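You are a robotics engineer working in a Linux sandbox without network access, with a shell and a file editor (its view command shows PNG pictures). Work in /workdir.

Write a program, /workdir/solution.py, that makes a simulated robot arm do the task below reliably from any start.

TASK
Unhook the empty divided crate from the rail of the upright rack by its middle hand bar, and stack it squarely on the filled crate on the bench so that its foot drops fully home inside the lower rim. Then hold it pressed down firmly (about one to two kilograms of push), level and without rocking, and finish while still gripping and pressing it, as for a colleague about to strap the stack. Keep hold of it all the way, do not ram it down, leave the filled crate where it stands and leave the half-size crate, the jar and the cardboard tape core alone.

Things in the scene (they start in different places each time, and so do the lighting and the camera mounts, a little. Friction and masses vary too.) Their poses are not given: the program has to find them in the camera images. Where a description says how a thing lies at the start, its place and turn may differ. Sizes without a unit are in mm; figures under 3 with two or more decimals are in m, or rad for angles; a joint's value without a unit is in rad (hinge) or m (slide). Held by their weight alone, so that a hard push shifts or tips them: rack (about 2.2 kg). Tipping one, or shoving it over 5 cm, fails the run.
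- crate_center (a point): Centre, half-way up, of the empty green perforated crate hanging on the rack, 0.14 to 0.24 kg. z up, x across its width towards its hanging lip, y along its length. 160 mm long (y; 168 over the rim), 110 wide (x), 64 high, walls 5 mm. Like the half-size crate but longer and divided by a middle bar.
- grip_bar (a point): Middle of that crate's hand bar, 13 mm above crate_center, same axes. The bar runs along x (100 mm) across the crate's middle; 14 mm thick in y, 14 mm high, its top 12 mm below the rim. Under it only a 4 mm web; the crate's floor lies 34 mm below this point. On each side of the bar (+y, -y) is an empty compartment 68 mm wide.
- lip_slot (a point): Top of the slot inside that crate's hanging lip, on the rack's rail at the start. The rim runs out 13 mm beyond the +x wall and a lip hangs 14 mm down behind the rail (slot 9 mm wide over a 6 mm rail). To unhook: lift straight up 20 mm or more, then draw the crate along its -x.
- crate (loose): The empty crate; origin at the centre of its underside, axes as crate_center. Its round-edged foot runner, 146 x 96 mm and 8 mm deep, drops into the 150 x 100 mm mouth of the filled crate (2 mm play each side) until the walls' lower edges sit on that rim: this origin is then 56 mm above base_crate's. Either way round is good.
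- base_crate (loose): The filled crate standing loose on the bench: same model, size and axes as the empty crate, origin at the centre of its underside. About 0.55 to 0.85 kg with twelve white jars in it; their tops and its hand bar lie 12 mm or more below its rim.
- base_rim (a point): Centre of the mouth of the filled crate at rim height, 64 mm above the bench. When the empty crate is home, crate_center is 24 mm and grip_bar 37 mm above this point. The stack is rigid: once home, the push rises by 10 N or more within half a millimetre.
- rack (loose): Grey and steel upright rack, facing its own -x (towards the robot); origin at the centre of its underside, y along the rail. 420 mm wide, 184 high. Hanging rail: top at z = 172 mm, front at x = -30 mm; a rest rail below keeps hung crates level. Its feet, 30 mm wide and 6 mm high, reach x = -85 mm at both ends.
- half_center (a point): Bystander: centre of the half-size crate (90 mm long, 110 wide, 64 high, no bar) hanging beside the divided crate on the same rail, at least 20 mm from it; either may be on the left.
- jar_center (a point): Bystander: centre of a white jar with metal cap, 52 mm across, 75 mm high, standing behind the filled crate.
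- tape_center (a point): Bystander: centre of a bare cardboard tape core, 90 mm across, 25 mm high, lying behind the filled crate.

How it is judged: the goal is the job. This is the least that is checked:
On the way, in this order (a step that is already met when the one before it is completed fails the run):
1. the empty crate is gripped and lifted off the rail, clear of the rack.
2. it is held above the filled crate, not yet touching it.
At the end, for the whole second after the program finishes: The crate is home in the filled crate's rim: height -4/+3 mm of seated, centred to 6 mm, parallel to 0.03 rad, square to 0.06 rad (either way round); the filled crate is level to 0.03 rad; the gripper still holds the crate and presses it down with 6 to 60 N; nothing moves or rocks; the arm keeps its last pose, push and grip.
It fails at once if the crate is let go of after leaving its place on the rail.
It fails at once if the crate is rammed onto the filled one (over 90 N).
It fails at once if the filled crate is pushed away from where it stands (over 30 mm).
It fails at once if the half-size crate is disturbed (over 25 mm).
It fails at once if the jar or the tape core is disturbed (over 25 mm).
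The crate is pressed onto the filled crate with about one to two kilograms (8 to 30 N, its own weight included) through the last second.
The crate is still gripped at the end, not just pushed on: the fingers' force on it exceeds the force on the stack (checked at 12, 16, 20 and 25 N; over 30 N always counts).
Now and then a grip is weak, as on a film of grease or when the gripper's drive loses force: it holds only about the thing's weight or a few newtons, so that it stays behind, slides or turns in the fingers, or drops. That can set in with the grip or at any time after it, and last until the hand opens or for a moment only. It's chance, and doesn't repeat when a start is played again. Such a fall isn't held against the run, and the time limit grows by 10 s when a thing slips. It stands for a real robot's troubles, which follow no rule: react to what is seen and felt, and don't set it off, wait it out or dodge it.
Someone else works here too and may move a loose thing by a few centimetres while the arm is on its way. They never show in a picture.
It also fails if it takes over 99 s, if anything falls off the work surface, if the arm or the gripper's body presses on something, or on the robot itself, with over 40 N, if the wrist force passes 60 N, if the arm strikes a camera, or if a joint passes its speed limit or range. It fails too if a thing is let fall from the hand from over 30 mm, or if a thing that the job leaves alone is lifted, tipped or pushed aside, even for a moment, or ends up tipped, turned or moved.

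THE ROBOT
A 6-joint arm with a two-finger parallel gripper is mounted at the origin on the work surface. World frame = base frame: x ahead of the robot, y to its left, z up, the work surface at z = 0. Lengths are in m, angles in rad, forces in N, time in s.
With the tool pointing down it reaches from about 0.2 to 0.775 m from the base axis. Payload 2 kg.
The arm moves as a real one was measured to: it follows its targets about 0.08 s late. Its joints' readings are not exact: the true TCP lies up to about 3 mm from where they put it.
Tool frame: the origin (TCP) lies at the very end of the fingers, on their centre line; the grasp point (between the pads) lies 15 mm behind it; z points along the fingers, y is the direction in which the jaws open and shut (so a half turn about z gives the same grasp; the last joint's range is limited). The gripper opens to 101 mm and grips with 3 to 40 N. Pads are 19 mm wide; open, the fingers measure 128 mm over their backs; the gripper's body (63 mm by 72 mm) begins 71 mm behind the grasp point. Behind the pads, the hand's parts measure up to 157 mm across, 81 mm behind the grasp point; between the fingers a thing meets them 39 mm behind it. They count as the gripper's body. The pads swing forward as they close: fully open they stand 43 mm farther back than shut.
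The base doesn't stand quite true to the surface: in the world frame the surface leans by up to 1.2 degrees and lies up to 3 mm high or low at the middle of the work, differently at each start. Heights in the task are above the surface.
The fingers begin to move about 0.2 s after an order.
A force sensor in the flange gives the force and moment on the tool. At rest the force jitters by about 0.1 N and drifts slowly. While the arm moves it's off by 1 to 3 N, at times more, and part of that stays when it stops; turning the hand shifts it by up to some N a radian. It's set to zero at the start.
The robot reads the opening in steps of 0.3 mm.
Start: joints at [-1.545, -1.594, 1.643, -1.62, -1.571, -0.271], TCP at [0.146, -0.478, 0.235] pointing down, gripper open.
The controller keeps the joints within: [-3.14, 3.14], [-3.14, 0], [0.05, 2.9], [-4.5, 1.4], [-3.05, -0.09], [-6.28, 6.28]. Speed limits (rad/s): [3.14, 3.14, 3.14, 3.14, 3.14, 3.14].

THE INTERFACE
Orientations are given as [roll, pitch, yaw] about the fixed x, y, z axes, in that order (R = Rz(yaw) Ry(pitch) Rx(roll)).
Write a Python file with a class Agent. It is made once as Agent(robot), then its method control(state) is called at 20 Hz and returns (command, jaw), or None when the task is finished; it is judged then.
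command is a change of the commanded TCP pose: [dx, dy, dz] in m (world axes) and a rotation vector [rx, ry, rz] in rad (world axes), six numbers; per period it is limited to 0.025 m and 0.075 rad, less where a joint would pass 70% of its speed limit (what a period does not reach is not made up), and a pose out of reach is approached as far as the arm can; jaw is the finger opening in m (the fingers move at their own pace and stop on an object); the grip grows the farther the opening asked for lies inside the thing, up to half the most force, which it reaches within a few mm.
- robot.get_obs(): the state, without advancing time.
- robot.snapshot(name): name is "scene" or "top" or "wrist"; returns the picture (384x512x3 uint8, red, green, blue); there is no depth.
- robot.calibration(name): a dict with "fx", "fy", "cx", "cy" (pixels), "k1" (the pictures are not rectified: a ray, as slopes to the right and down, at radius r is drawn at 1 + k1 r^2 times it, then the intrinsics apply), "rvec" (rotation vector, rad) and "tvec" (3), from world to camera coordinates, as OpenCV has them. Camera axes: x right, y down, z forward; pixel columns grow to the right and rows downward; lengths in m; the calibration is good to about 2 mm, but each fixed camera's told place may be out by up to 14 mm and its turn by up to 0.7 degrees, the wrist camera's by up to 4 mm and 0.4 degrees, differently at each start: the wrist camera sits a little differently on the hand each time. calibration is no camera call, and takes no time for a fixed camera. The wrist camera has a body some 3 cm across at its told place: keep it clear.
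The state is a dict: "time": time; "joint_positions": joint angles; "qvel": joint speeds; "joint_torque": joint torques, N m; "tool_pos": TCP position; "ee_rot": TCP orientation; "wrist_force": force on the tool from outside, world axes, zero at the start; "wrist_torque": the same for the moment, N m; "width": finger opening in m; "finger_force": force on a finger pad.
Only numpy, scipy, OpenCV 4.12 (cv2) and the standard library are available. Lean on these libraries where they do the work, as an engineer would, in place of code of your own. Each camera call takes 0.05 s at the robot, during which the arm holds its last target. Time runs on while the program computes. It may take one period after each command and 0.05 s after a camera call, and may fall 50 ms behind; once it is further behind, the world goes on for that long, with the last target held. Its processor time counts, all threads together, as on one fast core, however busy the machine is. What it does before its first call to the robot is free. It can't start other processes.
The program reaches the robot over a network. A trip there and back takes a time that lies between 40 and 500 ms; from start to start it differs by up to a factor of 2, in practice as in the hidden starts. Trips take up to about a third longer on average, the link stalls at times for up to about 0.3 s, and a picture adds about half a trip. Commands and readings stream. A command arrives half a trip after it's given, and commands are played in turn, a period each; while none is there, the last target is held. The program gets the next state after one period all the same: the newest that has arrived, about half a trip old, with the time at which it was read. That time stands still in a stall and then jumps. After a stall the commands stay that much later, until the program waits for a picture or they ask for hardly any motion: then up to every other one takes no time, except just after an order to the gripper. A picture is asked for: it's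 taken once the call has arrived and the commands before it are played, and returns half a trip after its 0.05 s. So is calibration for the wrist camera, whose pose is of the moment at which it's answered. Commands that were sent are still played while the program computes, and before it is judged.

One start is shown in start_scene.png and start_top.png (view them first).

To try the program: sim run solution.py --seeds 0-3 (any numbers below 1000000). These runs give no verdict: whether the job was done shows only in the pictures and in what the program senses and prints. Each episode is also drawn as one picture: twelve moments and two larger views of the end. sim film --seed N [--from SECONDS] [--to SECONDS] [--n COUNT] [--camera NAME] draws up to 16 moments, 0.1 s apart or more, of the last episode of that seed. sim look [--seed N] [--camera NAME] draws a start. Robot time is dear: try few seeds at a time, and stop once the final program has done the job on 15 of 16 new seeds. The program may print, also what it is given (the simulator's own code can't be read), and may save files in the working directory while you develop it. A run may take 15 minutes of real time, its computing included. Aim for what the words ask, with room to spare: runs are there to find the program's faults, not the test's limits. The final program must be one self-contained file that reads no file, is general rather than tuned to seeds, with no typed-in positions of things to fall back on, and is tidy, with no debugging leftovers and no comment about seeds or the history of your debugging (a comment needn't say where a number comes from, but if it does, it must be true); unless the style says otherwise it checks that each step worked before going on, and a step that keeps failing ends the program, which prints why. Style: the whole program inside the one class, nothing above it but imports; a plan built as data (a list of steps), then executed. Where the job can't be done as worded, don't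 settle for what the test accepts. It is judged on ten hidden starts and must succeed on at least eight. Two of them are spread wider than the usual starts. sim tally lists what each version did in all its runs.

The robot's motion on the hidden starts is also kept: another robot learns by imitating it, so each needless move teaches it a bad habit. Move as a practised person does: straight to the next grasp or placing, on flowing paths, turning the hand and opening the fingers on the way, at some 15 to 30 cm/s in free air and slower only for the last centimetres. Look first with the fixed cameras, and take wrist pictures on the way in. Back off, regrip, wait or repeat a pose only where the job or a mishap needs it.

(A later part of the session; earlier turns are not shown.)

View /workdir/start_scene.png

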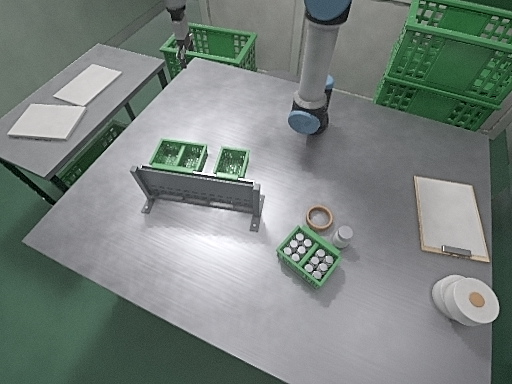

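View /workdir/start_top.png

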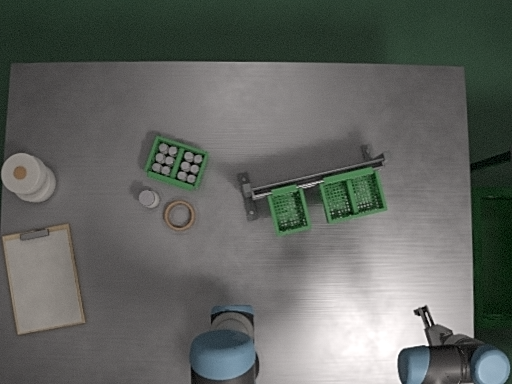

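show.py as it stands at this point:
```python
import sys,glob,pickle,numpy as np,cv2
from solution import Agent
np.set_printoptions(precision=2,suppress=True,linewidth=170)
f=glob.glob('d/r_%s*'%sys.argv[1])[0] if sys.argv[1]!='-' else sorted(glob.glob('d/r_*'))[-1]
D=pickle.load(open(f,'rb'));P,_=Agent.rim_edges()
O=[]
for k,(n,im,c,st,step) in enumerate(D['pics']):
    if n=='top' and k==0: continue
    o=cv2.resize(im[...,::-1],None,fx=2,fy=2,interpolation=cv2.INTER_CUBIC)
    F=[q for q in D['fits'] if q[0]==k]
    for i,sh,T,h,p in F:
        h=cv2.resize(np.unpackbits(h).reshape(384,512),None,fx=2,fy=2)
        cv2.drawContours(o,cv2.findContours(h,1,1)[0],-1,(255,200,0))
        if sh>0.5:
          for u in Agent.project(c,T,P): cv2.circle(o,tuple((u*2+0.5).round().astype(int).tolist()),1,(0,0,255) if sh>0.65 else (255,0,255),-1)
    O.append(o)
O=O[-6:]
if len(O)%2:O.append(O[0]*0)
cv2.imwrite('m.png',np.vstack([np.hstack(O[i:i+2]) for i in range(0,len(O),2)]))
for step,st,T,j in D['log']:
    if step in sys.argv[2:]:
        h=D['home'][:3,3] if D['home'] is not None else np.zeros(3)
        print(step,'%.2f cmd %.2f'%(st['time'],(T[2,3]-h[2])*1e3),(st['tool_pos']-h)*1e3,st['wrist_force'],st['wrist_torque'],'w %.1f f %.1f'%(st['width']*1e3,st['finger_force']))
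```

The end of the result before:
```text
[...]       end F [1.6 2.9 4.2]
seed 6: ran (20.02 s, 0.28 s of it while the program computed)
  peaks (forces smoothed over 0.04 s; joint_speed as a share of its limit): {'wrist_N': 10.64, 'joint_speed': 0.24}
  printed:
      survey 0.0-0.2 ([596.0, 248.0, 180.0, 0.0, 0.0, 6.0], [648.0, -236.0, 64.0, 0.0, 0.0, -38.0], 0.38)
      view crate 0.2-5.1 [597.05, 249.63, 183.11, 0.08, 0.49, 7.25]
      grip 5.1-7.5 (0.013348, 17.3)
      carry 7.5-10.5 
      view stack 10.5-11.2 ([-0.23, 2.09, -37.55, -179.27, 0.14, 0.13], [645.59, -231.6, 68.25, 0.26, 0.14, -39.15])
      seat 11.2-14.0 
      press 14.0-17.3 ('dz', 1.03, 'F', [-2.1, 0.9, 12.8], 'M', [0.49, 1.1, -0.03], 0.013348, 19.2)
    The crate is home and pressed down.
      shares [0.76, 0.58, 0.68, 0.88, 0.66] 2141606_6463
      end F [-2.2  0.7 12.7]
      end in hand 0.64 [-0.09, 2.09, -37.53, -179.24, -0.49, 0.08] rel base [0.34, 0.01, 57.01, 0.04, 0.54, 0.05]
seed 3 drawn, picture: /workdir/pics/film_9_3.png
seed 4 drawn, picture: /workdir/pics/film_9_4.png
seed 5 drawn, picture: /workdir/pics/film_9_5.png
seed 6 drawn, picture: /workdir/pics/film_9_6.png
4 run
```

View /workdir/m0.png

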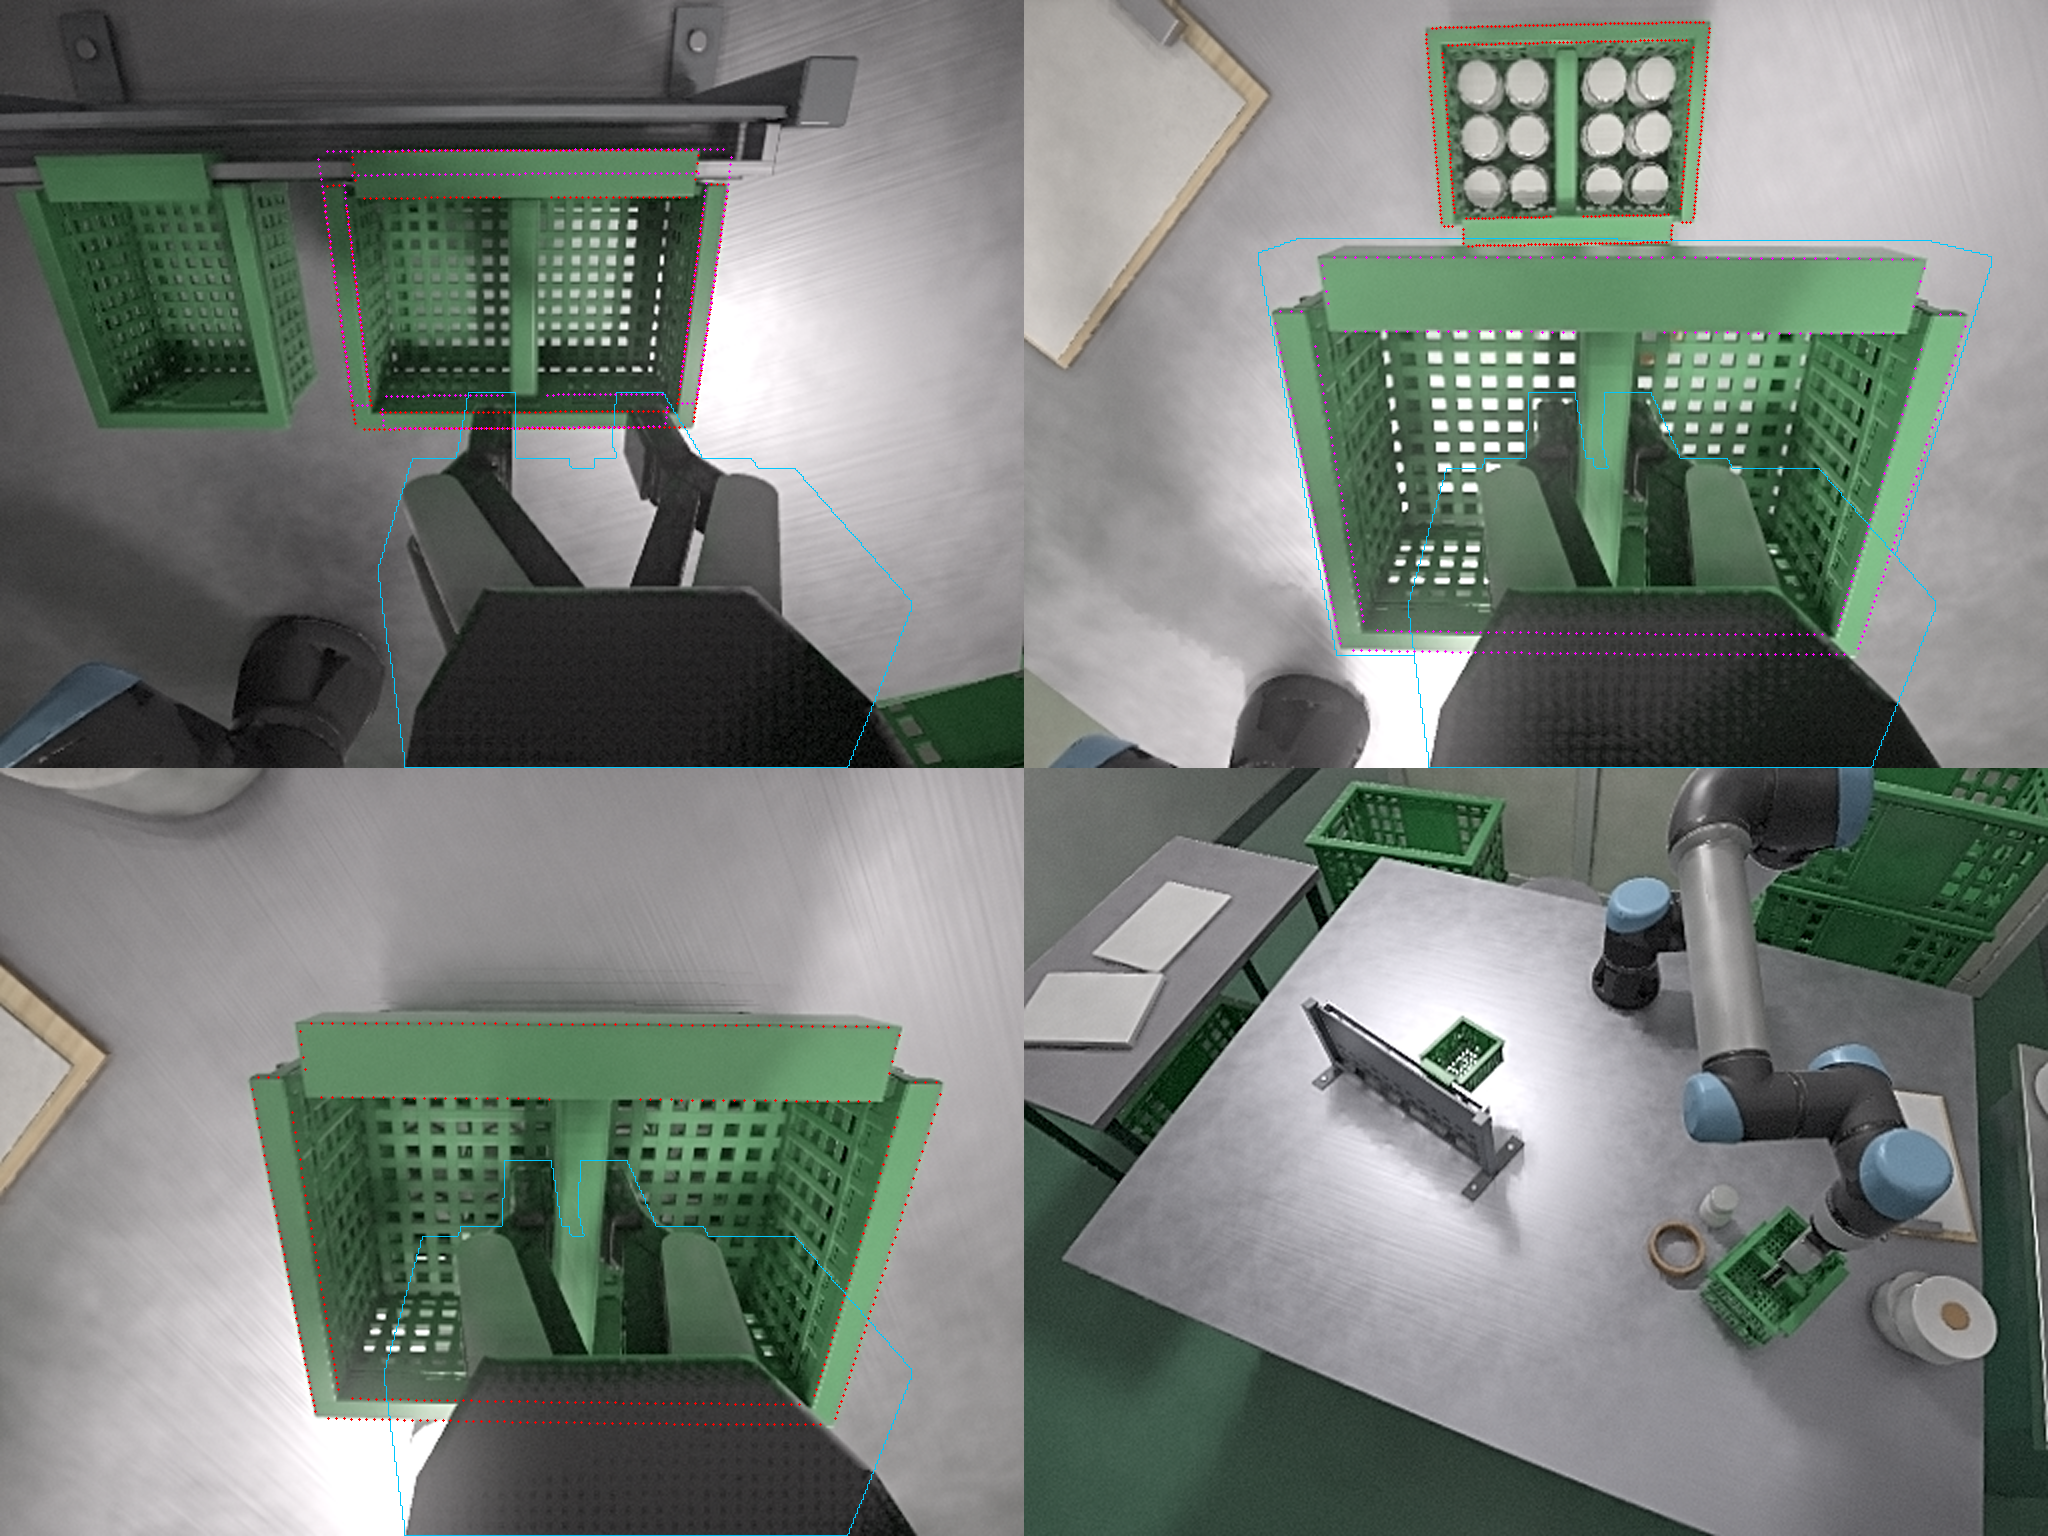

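```bash
cd /workdir; python3 show.py 2141605_6456 grip | sed -n 38,52p; echo; python3 show.py 2141605_6458 grip | sed -n 38,52p; echo;  python3 show.py 2141604_6459 grip carry press| awk 'NR>38 && NR<75 || /press/ && NR%3==0'
```

```text
grip 5.00 cmd 135.20 [ 414.46 -421.79  135.55] [-1.91 -0.12 -1.08] [ 0.01  0.06 -0.  ] w 40.0 f 0.0
grip 5.05 cmd 135.20 [ 414.47 -421.81  135.26] [-1.4  -0.16 -0.73] [-0.01  0.06 -0.01] w 40.0 f 0.0
grip 5.10 cmd 135.20 [ 414.48 -421.83  135.19] [-1.25 -0.19 -0.33] [-0.    0.07 -0.  ] w 40.0 f 0.0
grip 5.15 cmd 135.20 [ 414.49 -421.84  135.19] [-1.31 -0.12 -0.67] [ 0.01  0.05 -0.  ] w 40.0 f 0.0
grip 5.20 cmd 135.20 [ 414.5  -421.85  135.19] [-1.28 -0.2  -0.62] [-0.    0.06 -0.01] w 40.0 f 0.0
grip 5.25 cmd 135.20 [ 414.5  -421.86  135.2 ] [-1.42 -0.02 -0.67] [-0.02  0.07 -0.01] w 38.1 f 0.0
grip 5.30 cmd 135.20 [ 414.49 -421.85  135.2 ] [-1.49 -0.12 -0.75] [-0.01  0.06  0.  ] w 31.8 f 0.0
grip 5.35 cmd 135.20 [ 414.49 -421.85  135.2 ] [-1.07  0.08 -0.77] [0.01 0.04 0.  ] w 25.6 f 0.0
grip 5.40 cmd 135.20 [ 414.49 -421.85  135.2 ] [-1.34 -0.11 -0.54] [-0.02  0.06  0.  ] w 19.0 f 0.0
grip 6.70 cmd 239.88 [ 399.3  -421.65  228.51] [-1.02  0.78 -0.69] [ 0.   -0.01  0.01] w 40.0 f 0.0
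grip 7.37 cmd 239.32 [ 378.67 -421.15  240.  ] [-1.25 -0.31 -0.54] [ 0.01  0.03 -0.01] w 40.0 f 0.0
grip 7.42 cmd 237.95 [ 378.66 -421.15  240.  ] [-1.35 -0.32 -0.69] [-0.01  0.01  0.  ] w 40.0 f 0.0
grip 7.47 cmd 235.43 [ 378.66 -421.15  240.  ] [-1.29 -0.34 -0.69] [-0.01  0.01 -0.01] w 40.0 f 0.0
grip 7.52 cmd 231.65 [ 378.66 -421.15  240.  ] [-1.26 -0.47 -0.65] [0.01 0.02 0.01] w 40.0 f 0.0
grip 7.57 cmd 226.74 [ 378.67 -421.15  239.99] [-1.29 -0.42 -0.86] [-0.02  0.02 -0.02] w 40.0 f 0.0

grip 4.65 cmd 131.18 [ 406.2  -370.09  131.79] [-0.85 -1.69 -0.  ] [-0.1   0.07  0.05] w 40.0 f 0.0
grip 4.70 cmd 131.18 [ 406.21 -370.1   131.35] [-1.07 -2.06  0.54] [-0.11  0.05  0.05] w 40.0 f 0.0
grip 4.75 cmd 131.18 [ 406.22 -370.12  131.19] [-1.03 -1.88  0.38] [-0.13  0.05  0.06] w 40.0 f 0.0
grip 4.80 cmd 131.18 [ 406.24 -370.13  131.17] [-0.92 -1.87  0.13] [-0.12  0.04  0.05] w 40.0 f 0.0
grip 4.85 cmd 131.18 [ 406.25 -370.15  131.18] [-0.9  -1.92  0.28] [-0.13  0.04  0.05] w 40.0 f 0.0
grip 4.90 cmd 131.18 [ 406.25 -370.15  131.17] [-0.85 -1.84  0.45] [-0.14  0.04  0.05] w 40.0 f 0.0
grip 4.95 cmd 131.18 [ 406.25 -370.15  131.19] [-0.93 -1.61  0.31] [-0.14  0.05  0.05] w 34.9 f 0.0
grip 5.00 cmd 131.18 [ 406.25 -370.15  131.19] [-0.92 -1.89  0.4 ] [-0.14  0.04  0.05] w 28.7 f 0.0
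grip 5.05 cmd 131.18 [ 406.25 -370.15  131.19] [-1.15 -2.1   0.19] [-0.13  0.05  0.07] w 22.2 f 0.0
grip 6.40 cmd 239.88 [ 386.55 -363.23  232.8 ] [-1.4  -1.41 -0.23] [-0.1   0.11  0.06] w 40.0 f 0.0
grip 7.04 cmd 239.31 [ 373.57 -358.5   240.  ] [-0.7  -2.14 -0.26] [-0.13  0.03  0.05] w 40.0 f 0.0
grip 7.09 cmd 237.89 [ 373.56 -358.5   240.  ] [-0.61 -2.22 -0.14] [-0.15  0.04  0.05] w 40.0 f 0.0
grip 7.14 cmd 235.31 [ 373.56 -358.5   240.  ] [-0.65 -2.31 -0.38] [-0.17  0.04  0.04] w 40.0 f 0.0
grip 7.19 cmd 231.43 [ 373.57 -358.5   240.  ] [-0.39 -2.26 -0.1 ] [-0.14  0.02  0.03] w 40.0 f 0.0
grip 7.24 cmd 226.38 [ 373.56 -358.5   240.  ] [-0.72 -2.06 -0.4 ] [-0.15  0.05  0.04] w 40.0 f 0.0

grip 7.47 cmd 51.46 [-140.94  544.27   53.06] [ 4.08 -0.77  0.07] [-0.05 -0.15  0.05] w 40.0 f 0.0
grip 7.53 cmd 51.46 [-140.97  544.26   52.09] [ 4.06 -0.84  0.05] [-0.04 -0.13  0.04] w 40.0 f 0.0
grip 7.58 cmd 51.46 [-140.96  544.26   51.63] [ 3.91 -0.66  0.06] [-0.03 -0.14  0.05] w 40.0 f 0.0
grip 7.62 cmd 51.46 [-140.94  544.27   51.47] [ 4.13 -0.69 -0.12] [-0.02 -0.14  0.04] w 40.0 f 0.0
grip 7.67 cmd 51.46 [-140.92  544.28   51.45] [ 3.96 -0.66 -0.09] [-0.04 -0.14  0.05] w 40.0 f 0.0
grip 7.72 cmd 51.46 [-140.91  544.29   51.45] [ 3.88 -0.58 -0.12] [-0.02 -0.12  0.05] w 40.0 f 0.0
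grip 7.78 cmd 51.46 [-140.91  544.29   51.45] [ 3.7  -0.82 -0.32] [-0.03 -0.13  0.04] w 40.0 f 0.0
grip 7.83 cmd 51.46 [-140.9   544.29   51.46] [ 4.34 -0.83 -0.33] [-0.02 -0.15  0.04] w 34.9 f 0.0
grip 7.88 cmd 51.46 [-140.9   544.29   51.46] [ 4.   -0.75 -0.36] [-0.02 -0.15  0.05] w 28.7 f 0.0
grip 7.92 cmd 51.46 [-140.9   544.29   51.46] [ 4.14 -0.76 -0.33] [-0.02 -0.13  0.02] w 22.2 f 0.0
grip 7.97 cmd 51.46 [-140.9   544.29   51.46] [ 4.05 -0.57 -0.45] [-0.02 -0.15  0.05] w 15.9 f 0.0
carry 8.03 cmd 51.53 [-140.92  544.54   51.66] [3.57 1.11 1.72] [ 0.41  0.08 -0.02] w 13.6 f 18.0
carry 8.07 cmd 51.84 [-140.92  544.53   51.64] [3.37 1.09 1.67] [ 0.4   0.11 -0.02] w 13.6 f 17.9
carry 8.12 cmd 52.60 [-140.92  544.54   51.64] [3.46 1.02 2.03] [ 0.42  0.13 -0.02] w 13.6 f 17.9
carry 8.18 cmd 54.00 [-140.92  544.54   51.64] [3.15 1.17 1.77] [ 0.4   0.12 -0.01] w 13.6 f 17.9
carry 8.22 cmd 56.10 [-140.92  544.53   51.64] [3.48 1.33 1.89] [ 0.41  0.14 -0.02] w 13.6 f 17.9
carry 8.28 cmd 58.84 [-140.92  544.53   51.64] [3.62 1.24 1.78] [ 0.44  0.12 -0.01] w 13.6 f 17.9
carry 8.32 cmd 62.03 [-140.92  544.53   51.64] [3.42 1.25 1.91] [ 0.41  0.15 -0.01] w 13.6 f 17.9
carry 8.38 cmd 65.46 [-140.92  544.54   51.64] [3.72 1.21 1.67] [ 0.41  0.12 -0.01] w 13.6 f 17.9
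carry 8.43 cmd 68.96 [-140.92  544.53   51.64] [3.31 1.16 1.93] [ 0.42  0.15 -0.01] w 13.6 f 17.9
carry 8.47 cmd 72.49 [-140.92  544.54   51.64] [3.6  1.19 1.74] [ 0.42  0.12 -0.02] w 13.6 f 17.9
carry 8.53 cmd 76.15 [-140.92  544.53   51.64] [3.7  1.19 1.42] [ 0.43  0.09 -0.  ] w 13.6 f 17.9
carry 8.57 cmd 80.20 [-140.93  544.53   51.67] [ 4.26  1.36 -0.24] [ 0.48 -0.14 -0.  ] w 13.6 f 17.7
carry 8.62 cmd 84.87 [-140.96  544.38   51.77] [ 4.68 -0.21 -1.34] [ 0.04 -0.26 -0.02] w 13.6 f 13.6
carry 8.68 cmd 90.34 [-141.    544.31   52.24] [ 4.26 -0.22 -1.25] [ 0.12 -0.14 -0.02] w 13.6 f 10.6
carry 8.72 cmd 96.66 [-141.03  544.29   53.31] [ 4.02 -0.08 -1.27] [ 0.1  -0.13 -0.01] w 13.6 f 10.0
carry 8.78 cmd 103.69 [-141.04  544.28   55.05] [ 4.31 -0.21 -1.1 ] [ 0.07 -0.12 -0.02] w 13.6 f 9.4
carry 8.82 cmd 111.21 [-141.03  544.26   57.44] [ 5.01 -1.18 -3.72] [-0.09 -0.42 -0.02] w 13.1 f 22.9
carry 8.88 cmd 118.98 [-141.    544.22   60.32] [ 4.86 -0.75 -2.02] [-0.02 -0.31 -0.  ] w 13.1 f 23.4
carry 8.93 cmd 126.80 [-140.96  544.23   63.6 ] [ 4.44 -0.44 -1.94] [-0.02 -0.32  0.01] w 13.1 f 23.4
carry 8.97 cmd 134.62 [-140.93  544.24   67.05] [ 5.43 -0.55 -2.42] [ 0.   -0.37 -0.03] w 13.1 f 23.4
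carry 9.03 cmd 142.32 [-140.92  544.24   70.58] [ 5.04 -0.31 -2.38] [ 0.02 -0.47 -0.02] w 13.1 f 23.4
carry 9.07 cmd 149.57 [-141.11  544.24   74.18] [ 4.13 -1.12 -1.68] [-0.04 -0.14  0.04] w 13.1 f 23.4
carry 9.12 cmd 155.90 [-141.46  544.19   78.06] [ 4.23 -1.08 -1.55] [-0.01 -0.17  0.04] w 13.1 f 23.4
carry 9.18 cmd 160.90 [-142.15  544.04   82.42] [ 3.79 -0.51 -1.76] [-0.01 -0.18  0.04] w 13.1 f 23.4
carry 9.22 cmd 164.37 [-143.38  543.81   87.49] [ 5.53 -1.34 -1.99] [-0.02 -0.22  0.04] w 13.1 f 23.4
press 15.21 cmd 2.88 [-0.1   0.06  4.99] [ 3.04 -1.4  -1.17] [-0.04 -0.1   0.03] w 13.1 f 23.4
press 15.36 cmd 2.53 [-0.1   0.06  3.95] [ 2.72 -1.43 -1.27] [-0.03 -0.06  0.01] w 13.1 f 23.4
press 15.51 cmd 2.18 [-0.11  0.06  3.14] [ 2.64 -1.25 -1.35] [-0.02 -0.08  0.02] w 13.1 f 23.4
press 15.66 cmd 1.82 [-0.1   0.06  2.86] [ 2.73 -1.35 -1.02] [-0.03 -0.07  0.03] w 13.1 f 23.4
press 15.81 cmd 1.47 [-0.09  0.06  2.67] [ 2.45 -1.19 -0.66] [-0.05 -0.07  0.03] w 13.1 f 23.4
press 15.96 cmd 1.12 [-0.06  0.02  2.38] [ 2.52 -1.15  0.6 ] [-0.04  0.02  0.01] w 13.1 f 23.6
press 16.11 cmd 0.76 [ 0.01 -0.01  2.14] [ 2.5  -1.44  0.79] [-0.05 -0.07 -0.06] w 13.1 f 23.7
press 16.26 cmd 0.65 [ 0.04 -0.08  1.91] [ 1.36 -1.15  3.8 ] [ 0.09  0.29 -0.06] w 13.1 f 24.1
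press 16.41 cmd 0.65 [ 0.08 -0.09  1.83] [-0.58 -0.2   7.64] [ 0.38  0.82 -0.06] w 13.1 f 24.7
press 16.56 cmd 0.65 [ 0.17 -0.12  1.75] [-1.39  0.23 10.91] [ 0.54  1.09 -0.04] w 13.1 f 25.1
press 16.71 cmd 0.65 [ 0.21 -0.17  1.36] [-0.02  0.12  9.66] [ 0.33  0.83 -0.03] w 13.1 f 24.9
press 16.86 cmd 0.65 [ 0.21 -0.17  1.36] [0.02 0.02 9.78] [ 0.33  0.85 -0.03] w 13.1 f 24.9
press 17.01 cmd 0.48 [ 0.21 -0.16  1.36] [-0.26 -0.02  9.89] [ 0.32  0.84 -0.02] w 13.1 f 24.9
press 17.16 cmd 0.48 [ 0.21 -0.16  1.36] [-0.4  -0.01  9.66] [ 0.32  0.84 -0.04] w 13.1 f 24.9
press 17.31 cmd 0.48 [ 0.21 -0.16  1.36] [-0.23 -0.16  9.56] [ 0.33  0.82 -0.03] w 13.1 f 24.9
press 17.46 cmd 0.48 [ 0.21 -0.16  1.36] [-0.32 -0.12  9.85] [ 0.33  0.84 -0.03] w 13.1 f 24.9
press 17.61 cmd 0.48 [ 0.2  -0.18  1.32] [-0.41  0.13 11.67] [ 0.4   0.96 -0.03] w 13.1 f 25.2
press 17.76 cmd 0.48 [ 0.2  -0.19  1.33] [-0.43  0.22 11.48] [ 0.4   0.97 -0.02] w 13.1 f 25.2
```

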